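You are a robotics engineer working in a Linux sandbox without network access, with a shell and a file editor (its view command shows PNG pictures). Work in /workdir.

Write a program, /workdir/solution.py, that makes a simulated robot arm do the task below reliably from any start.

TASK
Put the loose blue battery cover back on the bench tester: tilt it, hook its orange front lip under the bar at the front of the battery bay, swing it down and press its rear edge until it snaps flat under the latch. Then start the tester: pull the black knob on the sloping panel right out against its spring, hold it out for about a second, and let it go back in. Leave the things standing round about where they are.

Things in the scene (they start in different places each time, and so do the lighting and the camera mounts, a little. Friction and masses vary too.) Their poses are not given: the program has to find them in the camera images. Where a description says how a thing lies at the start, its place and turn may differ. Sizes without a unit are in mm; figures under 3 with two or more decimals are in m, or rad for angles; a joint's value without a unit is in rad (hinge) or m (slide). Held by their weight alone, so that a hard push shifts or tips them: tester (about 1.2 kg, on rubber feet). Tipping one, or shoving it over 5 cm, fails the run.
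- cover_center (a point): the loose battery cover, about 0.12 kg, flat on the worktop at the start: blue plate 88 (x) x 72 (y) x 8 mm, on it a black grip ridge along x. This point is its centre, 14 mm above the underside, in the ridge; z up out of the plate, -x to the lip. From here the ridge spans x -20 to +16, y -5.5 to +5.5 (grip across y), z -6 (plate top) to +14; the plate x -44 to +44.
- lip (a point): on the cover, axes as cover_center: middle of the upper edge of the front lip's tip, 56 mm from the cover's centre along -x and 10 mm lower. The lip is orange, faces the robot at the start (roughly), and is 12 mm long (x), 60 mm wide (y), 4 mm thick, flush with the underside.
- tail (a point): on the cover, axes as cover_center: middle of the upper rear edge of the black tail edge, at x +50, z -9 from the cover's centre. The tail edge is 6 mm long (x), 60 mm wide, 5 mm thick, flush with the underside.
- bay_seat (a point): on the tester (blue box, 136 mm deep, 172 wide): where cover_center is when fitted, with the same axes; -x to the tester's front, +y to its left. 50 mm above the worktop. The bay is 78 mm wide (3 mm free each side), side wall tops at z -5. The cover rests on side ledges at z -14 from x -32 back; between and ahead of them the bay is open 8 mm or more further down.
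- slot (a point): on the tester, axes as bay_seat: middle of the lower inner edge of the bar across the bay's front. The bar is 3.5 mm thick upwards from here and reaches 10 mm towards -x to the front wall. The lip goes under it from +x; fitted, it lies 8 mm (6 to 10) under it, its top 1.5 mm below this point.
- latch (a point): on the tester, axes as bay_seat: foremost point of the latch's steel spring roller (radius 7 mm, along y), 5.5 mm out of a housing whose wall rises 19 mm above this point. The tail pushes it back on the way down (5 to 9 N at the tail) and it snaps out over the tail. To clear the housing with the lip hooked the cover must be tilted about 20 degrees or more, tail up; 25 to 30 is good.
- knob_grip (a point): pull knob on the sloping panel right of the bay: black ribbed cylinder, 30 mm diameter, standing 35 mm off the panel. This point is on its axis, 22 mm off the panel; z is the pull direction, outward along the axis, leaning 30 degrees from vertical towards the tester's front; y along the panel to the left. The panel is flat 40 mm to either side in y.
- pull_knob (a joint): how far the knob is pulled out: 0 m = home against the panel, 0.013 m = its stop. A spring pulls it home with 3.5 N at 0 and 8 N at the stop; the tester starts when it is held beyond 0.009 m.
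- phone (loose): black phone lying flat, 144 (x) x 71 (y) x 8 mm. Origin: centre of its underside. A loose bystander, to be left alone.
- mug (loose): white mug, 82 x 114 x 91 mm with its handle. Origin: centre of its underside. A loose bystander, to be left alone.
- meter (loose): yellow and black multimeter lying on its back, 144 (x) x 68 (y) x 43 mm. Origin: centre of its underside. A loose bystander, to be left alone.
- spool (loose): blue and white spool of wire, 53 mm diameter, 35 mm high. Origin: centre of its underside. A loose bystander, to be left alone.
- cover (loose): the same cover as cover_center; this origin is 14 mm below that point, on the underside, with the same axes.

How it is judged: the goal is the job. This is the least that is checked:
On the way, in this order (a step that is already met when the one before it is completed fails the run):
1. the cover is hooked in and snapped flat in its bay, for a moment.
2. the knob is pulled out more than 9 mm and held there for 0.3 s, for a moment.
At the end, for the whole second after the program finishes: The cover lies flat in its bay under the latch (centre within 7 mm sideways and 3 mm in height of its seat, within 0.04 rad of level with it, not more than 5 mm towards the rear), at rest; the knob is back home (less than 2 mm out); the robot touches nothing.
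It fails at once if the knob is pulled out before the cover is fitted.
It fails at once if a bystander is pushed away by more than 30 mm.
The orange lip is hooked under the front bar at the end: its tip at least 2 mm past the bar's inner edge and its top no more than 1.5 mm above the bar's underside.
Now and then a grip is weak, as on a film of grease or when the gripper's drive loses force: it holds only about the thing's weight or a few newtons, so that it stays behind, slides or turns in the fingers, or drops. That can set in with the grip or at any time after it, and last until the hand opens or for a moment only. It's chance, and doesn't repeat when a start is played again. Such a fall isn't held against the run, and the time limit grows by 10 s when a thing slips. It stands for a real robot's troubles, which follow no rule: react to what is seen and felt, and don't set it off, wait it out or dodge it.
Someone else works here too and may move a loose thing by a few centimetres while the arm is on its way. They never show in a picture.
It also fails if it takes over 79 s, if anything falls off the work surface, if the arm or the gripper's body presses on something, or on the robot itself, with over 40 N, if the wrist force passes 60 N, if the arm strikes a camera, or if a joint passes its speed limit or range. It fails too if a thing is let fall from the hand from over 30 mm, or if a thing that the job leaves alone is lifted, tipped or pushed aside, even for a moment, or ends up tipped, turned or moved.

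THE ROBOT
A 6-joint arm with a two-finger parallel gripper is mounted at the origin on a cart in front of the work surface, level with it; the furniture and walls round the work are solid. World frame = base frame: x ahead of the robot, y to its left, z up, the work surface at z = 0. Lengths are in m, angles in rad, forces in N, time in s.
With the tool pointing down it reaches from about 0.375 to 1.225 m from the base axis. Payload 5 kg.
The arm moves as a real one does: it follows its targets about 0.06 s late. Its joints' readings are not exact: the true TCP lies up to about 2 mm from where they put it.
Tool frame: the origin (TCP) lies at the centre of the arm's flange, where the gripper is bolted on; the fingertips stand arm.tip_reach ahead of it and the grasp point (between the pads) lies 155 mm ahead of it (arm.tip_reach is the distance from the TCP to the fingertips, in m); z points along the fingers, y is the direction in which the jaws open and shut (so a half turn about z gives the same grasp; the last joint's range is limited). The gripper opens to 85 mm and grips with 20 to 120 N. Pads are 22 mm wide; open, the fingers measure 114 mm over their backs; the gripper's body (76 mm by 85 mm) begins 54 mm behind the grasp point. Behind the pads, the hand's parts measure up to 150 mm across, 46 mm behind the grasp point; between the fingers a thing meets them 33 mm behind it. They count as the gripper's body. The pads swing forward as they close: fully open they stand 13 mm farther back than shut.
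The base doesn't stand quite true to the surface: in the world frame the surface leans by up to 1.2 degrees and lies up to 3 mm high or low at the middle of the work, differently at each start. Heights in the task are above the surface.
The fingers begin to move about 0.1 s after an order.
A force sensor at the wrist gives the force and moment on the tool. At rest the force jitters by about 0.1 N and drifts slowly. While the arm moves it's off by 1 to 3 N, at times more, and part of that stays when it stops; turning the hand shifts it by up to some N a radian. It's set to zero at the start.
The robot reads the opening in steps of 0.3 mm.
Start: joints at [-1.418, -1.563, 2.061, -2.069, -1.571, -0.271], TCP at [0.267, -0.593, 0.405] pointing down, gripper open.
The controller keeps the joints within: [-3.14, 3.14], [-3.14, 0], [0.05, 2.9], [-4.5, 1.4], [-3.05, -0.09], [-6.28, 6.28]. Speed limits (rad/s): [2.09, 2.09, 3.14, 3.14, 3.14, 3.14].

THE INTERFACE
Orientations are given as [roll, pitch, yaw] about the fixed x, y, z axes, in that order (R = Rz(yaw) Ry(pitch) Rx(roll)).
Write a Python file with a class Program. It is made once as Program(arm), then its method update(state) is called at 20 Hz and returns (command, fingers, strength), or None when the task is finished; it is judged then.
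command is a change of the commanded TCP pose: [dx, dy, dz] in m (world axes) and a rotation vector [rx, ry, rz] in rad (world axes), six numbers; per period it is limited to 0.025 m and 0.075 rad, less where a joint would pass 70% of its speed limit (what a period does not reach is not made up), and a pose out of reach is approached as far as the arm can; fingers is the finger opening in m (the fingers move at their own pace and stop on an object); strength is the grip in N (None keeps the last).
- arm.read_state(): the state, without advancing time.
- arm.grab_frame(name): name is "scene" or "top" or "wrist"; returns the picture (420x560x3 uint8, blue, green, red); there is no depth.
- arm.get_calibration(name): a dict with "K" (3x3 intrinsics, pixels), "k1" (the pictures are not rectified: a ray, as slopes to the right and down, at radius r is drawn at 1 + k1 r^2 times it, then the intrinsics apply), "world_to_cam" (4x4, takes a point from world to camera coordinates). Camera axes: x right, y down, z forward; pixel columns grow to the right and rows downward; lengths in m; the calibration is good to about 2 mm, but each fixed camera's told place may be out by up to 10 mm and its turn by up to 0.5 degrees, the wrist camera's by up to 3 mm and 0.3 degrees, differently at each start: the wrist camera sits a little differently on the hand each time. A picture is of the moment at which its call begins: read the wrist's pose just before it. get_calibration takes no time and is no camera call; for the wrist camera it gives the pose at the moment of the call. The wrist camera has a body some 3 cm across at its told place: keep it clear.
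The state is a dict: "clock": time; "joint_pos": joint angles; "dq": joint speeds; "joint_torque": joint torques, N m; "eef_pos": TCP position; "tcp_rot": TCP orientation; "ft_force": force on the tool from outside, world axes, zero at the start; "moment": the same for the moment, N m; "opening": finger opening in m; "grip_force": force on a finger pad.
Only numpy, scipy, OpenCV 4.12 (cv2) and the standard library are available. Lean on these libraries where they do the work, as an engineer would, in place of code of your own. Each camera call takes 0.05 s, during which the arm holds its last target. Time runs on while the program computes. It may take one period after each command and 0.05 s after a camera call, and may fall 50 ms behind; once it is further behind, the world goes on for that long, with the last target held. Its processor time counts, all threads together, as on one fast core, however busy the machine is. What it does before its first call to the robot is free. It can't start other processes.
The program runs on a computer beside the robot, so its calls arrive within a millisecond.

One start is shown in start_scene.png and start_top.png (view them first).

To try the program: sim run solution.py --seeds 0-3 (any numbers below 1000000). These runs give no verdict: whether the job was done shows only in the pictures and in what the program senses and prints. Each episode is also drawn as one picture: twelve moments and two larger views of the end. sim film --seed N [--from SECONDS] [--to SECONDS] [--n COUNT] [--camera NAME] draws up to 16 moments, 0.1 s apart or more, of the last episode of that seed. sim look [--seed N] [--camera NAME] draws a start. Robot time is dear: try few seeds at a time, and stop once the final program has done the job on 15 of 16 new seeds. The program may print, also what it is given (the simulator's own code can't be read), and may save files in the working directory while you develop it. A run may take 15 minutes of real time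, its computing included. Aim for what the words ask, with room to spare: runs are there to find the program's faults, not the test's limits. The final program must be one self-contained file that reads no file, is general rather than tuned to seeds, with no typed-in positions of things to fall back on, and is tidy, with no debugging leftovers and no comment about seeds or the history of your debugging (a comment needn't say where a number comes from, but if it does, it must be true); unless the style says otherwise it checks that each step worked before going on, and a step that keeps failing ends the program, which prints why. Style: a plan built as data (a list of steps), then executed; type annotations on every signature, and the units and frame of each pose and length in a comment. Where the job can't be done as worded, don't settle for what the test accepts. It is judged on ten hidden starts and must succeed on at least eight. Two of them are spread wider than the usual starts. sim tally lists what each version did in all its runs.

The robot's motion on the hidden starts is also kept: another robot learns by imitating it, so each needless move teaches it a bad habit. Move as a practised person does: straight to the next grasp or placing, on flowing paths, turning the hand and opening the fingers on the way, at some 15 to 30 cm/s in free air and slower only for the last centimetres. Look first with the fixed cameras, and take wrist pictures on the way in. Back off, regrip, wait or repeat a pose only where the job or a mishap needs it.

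View /workdir/start_scene.png

View /workdir/start_top.png

```bash
cd /workdir; ls -la; sim --help; sim run --help; sim look --help; sim film --help; python3 -V; nproc
```

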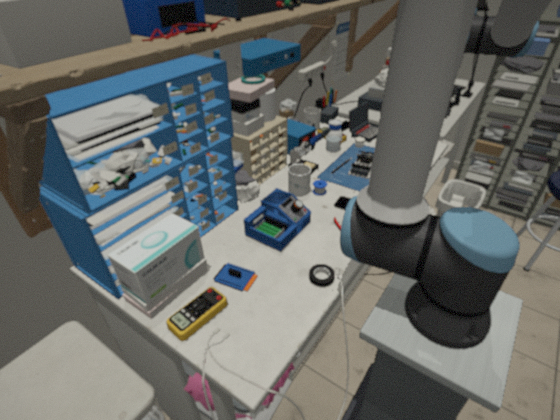

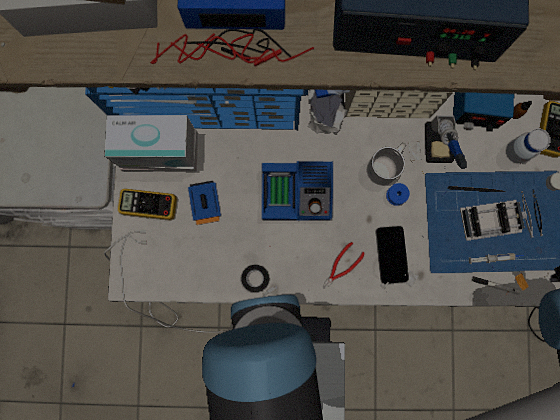

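```text
total 828
drwxr-xr-x  3 agent agent   4096 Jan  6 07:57 .
drwxr-xr-x 23 root  root    4096 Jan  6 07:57 ..
drwxr-xr-x  2 agent agent   4096 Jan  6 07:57 pics
-rw-r--r--  1 agent agent 416003 Jan  1  1970 start_scene.png
-rw-r--r--  1 agent agent 417670 Jan  1  1970 start_top.png
usage: sim [-h] {run,look,film,tally} ...

positional arguments:
  {run,look,film,tally}

options:
  -h, --help            show this help message and exit
usage: sim run [-h] [--seeds SEEDS] [--film] program

positional arguments:
  program

options:
  -h, --help     show this help message and exit
  --seeds SEEDS
  --film
usage: sim look [-h] [--seed SEED] [--camera CAMERA]

options:
  -h, --help       show this help message and exit
  --seed SEED
  --camera CAMERA
usage: sim film [-h] [--seed SEED] [--from START] [--to STOP] [--n N]
                [--camera CAMERA]

options:
  -h, --help       show this help message and exit
  --seed SEED
  --from START
  --to STOP
  --n N
  --camera CAMERA
Python 3.13.15
4
```

```bash
cd /workdir; for s in 0 1 2 3 4 5; do sim look --seed $s --camera top; done; sim look --seed 0 --camera wrist; ls pics
cat > probe.py <<'E'
import numpy as np, cv2, pickle
np.set_printoptions(precision=4,suppress=True)
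class Program:
    def __init__(s,arm):
        s.a=arm
        print(arm.tip_reach, [x for x in dir(arm) if x[0]!='_'])
    def update(s,st):
        print(st)
        for n in ['scene','top','wrist']:
            print(n,s.a.get_calibration(n))
        return None
E
sim run probe.py --seeds 0
```

```text
picture: /workdir/pics/look_1.png
picture: /workdir/pics/look_2.png
picture: /workdir/pics/look_3.png
picture: /workdir/pics/look_4.png
picture: /workdir/pics/look_5.png
picture: /workdir/pics/look_6.png
picture: /workdir/pics/look_7.png
look_1.png
look_2.png
look_3.png
look_4.png
look_5.png
look_6.png
look_7.png
seed 0: ran (1.3 s)
  peaks (forces smoothed over 0.04 s; joint_speed as a share of its limit): {'wrist_N': 0.03, 'joint_speed': 0.0}
  printed:
    0.1734 ['PlanningError', 'get_calibration', 'grab_frame', 'read_state', 'tip_reach']
    {'clock': 0.0, 'joint_pos': array([-1.418 , -1.5633,  2.0612, -2.0688, -1.5708, -0.271 ]), 'dq': array([ 0.0018, -0.0007, -0.0017, -0.001 , -0.0016, -0.0003]), 'joint_torque': array([ -0.3949, -41.341 , -41.6813,  -4.1492,   0.0075,   0.0074]), 'eef_pos': array([ 0.2673, -0.5925,  0.4047]), 'tcp_rot': array([ 3.1416, -0.0001, -1.147 ]), 'ft_force': array([0., 0., 0.]), 'moment': array([-0.0001, -0.0008,  0.0005]), 'grip_force': 0.0, 'opening': 0.08544600000000001}
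    scene {'K': array([[350.5653,   0.    , 282.4719],
           [  0.    , 350.5653, 215.3315],
           [  0.    ,   0.    ,   1.    ]]), 'k1': 0.007122630775937349, 'world_to_cam': array([[-0.8294, -0.558 , -0.0261,  0.3636],
           [-0.3352,  0.5344, -0.7759,  0.2159],
           [ 0.4469, -0.6348, -0.6303,  0.8348],
           [ 0.    ,  0.    ,  0.    ,  1.    ]])}
    top {'K': array([[543.4613,   0.    , 283.9621],
           [  0.    , 543.4613, 207.2576],
           [  0.    ,   0.    ,   1.    ]]), 'k1': -0.07080337175539422, 'world_to_cam': array([[-0.0002, -1.    , -0.0094,  0.0193],
           [-0.9908,  0.0015, -0.1354,  0.4891],
           [ 0.1354,  0.0093, -0.9908,  1.3303],
           [ 0.    ,  0.    ,  0.    ,  1.    ]])}
    wrist {'K': array([[415.7597,   0.    , 282.8084],
           [  0.    , 415.7597, 205.1477],
           [  0.    ,   0.    ,   1.    ]]), 'k1': -0.002022944349985446, 'world_to_cam': array([[-0.9118, -0.4105,  0.0001,  0.0205],
           [-0.3915,  0.8696,  0.3008,  0.5807],
           [-0.1236,  0.2742, -0.9537,  0.5766],
           [ 0.    ,  0.    ,  0.    ,  1.    ]])}
1 run
```

```bash
cd /workdir; python3 -c "
import cv2,numpy as np
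I=[cv2.imread(f'pics/look_{i}.png') for i in range(1,8)]
print([i.shape for i in I])
cv2.imwrite('m.png',np.vstack([np.hstack(I[0:3]),np.hstack(I[3:6])]))
a=cv2.imread('start_top.png')[140:260,170:350]
cv2.imwrite('z.png',cv2.resize(a,None,fx=7,fy=7,interpolation=cv2.INTER_CUBIC))
"
```

View /workdir/m.png

View /workdir/z.png

View /workdir/pics/look_7.png

```text
[(420, 560, 3), (420, 560, 3), (420, 560, 3), (420, 560, 3), (420, 560, 3), (420, 560, 3), (420, 560, 3)]
```

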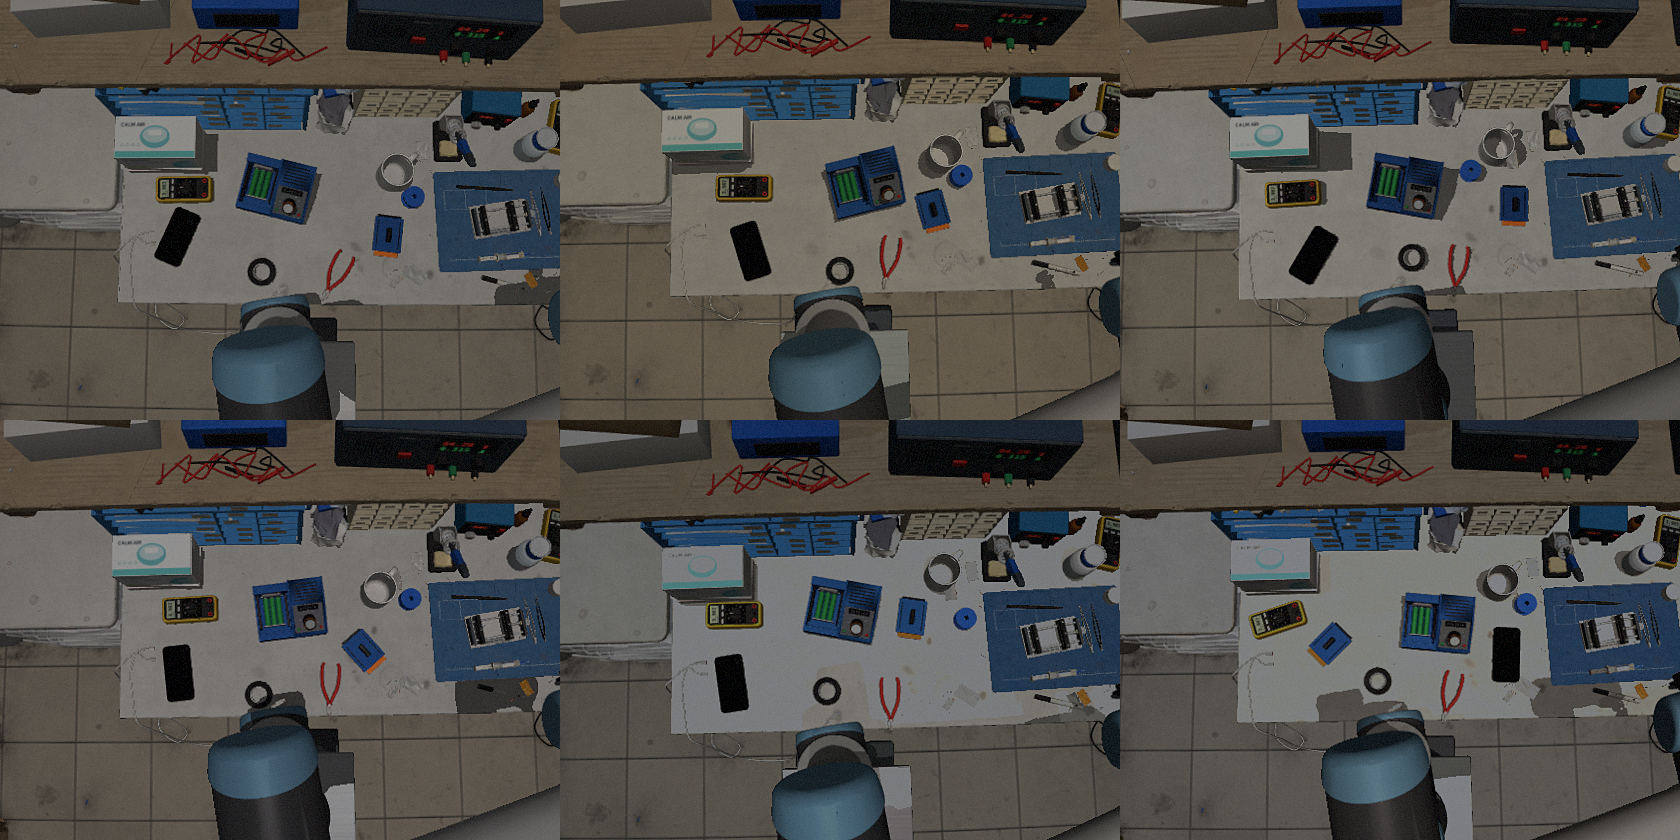

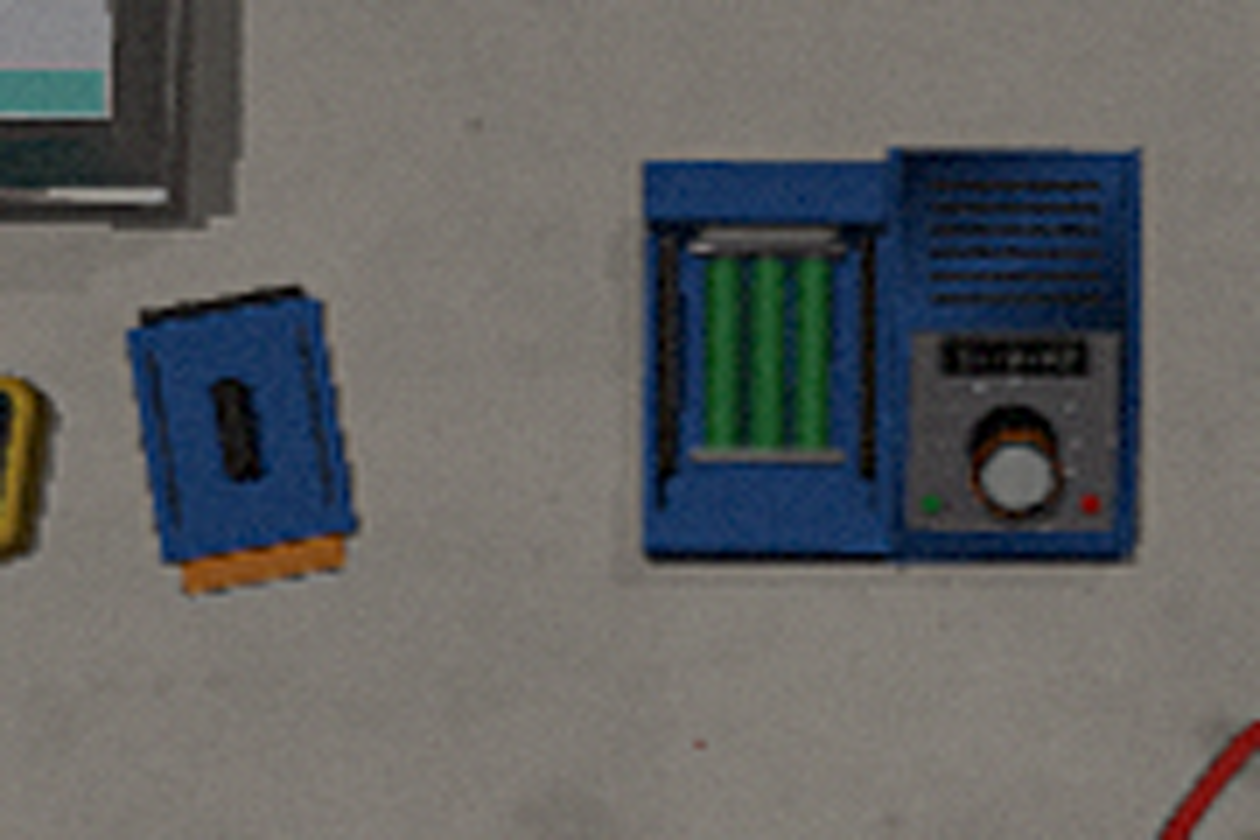

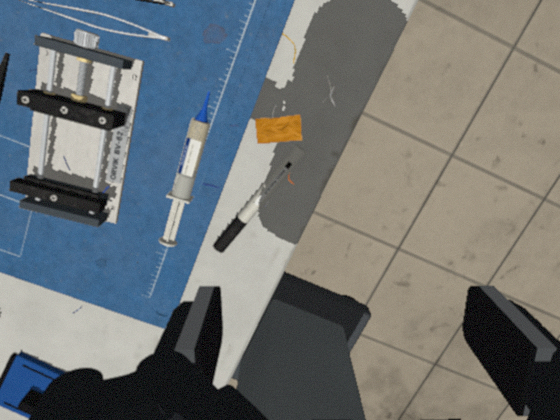

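```bash
cd /workdir; cat > kin.py <<'E'
import numpy as np
from scipy.spatial.transform import Rotation as Ro
from scipy.optimize import least_squares
np.set_printoptions(precision=4,suppress=True)
def dh(t,d,a,al):
    c,s,ca,sa=np.cos(t),np.sin(t),np.cos(al),np.sin(al)
    return np.array([[c,-s*ca,s*sa,a*c],[s,c*ca,-c*sa,a*s],[0,sa,ca,d],[0,0,0,1]])
D=[.1807,0,0,.17415,.11985,.11655];A=[0,-.6127,-.57155,0,0,0];AL=[np.pi/2,0,0,np.pi/2,-np.pi/2,0]
def fk(q,all=False):
    T=np.diag([-1.,-1,1,1]);L=[]
    for i in range(6): T=T@dh(q[i],D[i],A[i],AL[i]);L.append(T)
    return L if all else T
def ik(p,R,q0):
    f=lambda q:np.r_[fk(q)[:3,3]-p,Ro.from_matrix(fk(q)[:3,:3]@R.T).as_rotvec()]
    return least_squares(f,q0).x
if __name__=='__main__':
    q=[-1.418,-1.5633,2.0612,-2.0688,-1.5708,-0.271]
    T=fk(q);print(T,Ro.from_matrix(T[:3,:3]).as_euler('xyz'))
    for x in (.44,.48,.52):
      for tilt in (0,15,30):
        R=Ro.from_euler('y',-tilt,degrees=True).as_matrix()@np.diag([-1.,1,-1])
        p=np.array([x,-.04,.08])-R[:,2]*.155
        q=ik(p,R,[-.4,-1.5,2.5,-2.5,-1.57,2.8]);print(x,tilt,q,fk(q,1)[2][:3,3])
    Wt=np.array([[-0.0002,-1,-0.0094,0.0193],[-0.9908,0.0015,-0.1354,0.4891],[0.1354,0.0093,-0.9908,1.3303]])
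    Ws=np.array([[-0.8294,-0.558,-0.0261,0.3636],[-0.3352,0.5344,-0.7759,0.2159],[0.4469,-0.6348,-0.6303,0.8348]])
    print(-Ws[:,:3].T@Ws[:,3])
    def plane(W,f,c,a,b):
        r=[np.r_[(np.array(p)-c)/f,1] for p in (a,b)];n=np.cross(*r);return n@W
    for top,sc in [(((100,88),(450,88)),((20,105),(330,12)))]:
        P1=plane(Wt,543,(284,207),*top);P2=plane(Ws,350,(282,215),*sc)
        print(np.linalg.solve([P1[[0,2]],P2[[0,2]]],[-P1[3],-P2[3]]))
E
python3 kin.py; sim look --seed 0 --camera scene; python3 -c "
import cv2
cv2.imwrite('z.png',cv2.resize(cv2.imread('pics/look_8.png'),None,fx=2.5,fy=2.5,interpolation=cv2.INTER_CUBIC))"
```

View /workdir/z.png

```text
[[-0.9115 -0.4112  0.      0.2675]
 [-0.4112  0.9115 -0.0001 -0.5928]
 [ 0.     -0.0001 -1.      0.4039]
 [ 0.      0.      0.      1.    ]] [-3.1415 -0.     -2.7178]
0.44 0 [-0.4958 -1.7069  2.5751 -2.439  -1.5708  1.075 ] [ 0.2517 -0.1362  0.3515]
0.44 15 [-0.5951 -1.769   2.7195 -2.7396 -1.4252  0.9916] [ 0.1752 -0.1186  0.3163]
0.44 30 [-0.7343 -1.7366  2.8671 -3.1062 -1.2292  0.9073] [ 0.1058 -0.0955  0.268 ]
0.48 0 [-0.4531 -1.6271  2.5081 -2.4518 -1.5708  1.1177] [ 0.296  -0.1441  0.3515]
0.48 15 [-0.5341 -1.6718  2.6526 -2.7782 -1.4387  1.0517] [ 0.2205 -0.1304  0.3154]
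0.48 30 [-0.6422 -1.617   2.7943 -3.1812 -1.2666  0.996 ] [ 0.1528 -0.1143  0.2649]
0.52 0 [-0.4172 -1.5559  2.4394 -2.4543 -1.5708  1.1536] [ 0.3399 -0.1506  0.3515]
0.52 15 [-0.4847 -1.5911  2.5837 -2.7961 -1.4499  1.1002] [ 0.2654 -0.1398  0.3146]
0.52 30 [-0.5714 -1.5326  2.7204 -3.2107 -1.297   1.0627] [ 0.1994 -0.1282  0.2628]
[0.0009 0.6174 0.7032]
[0.6298 0.4973]
picture: /workdir/pics/look_8.png
```

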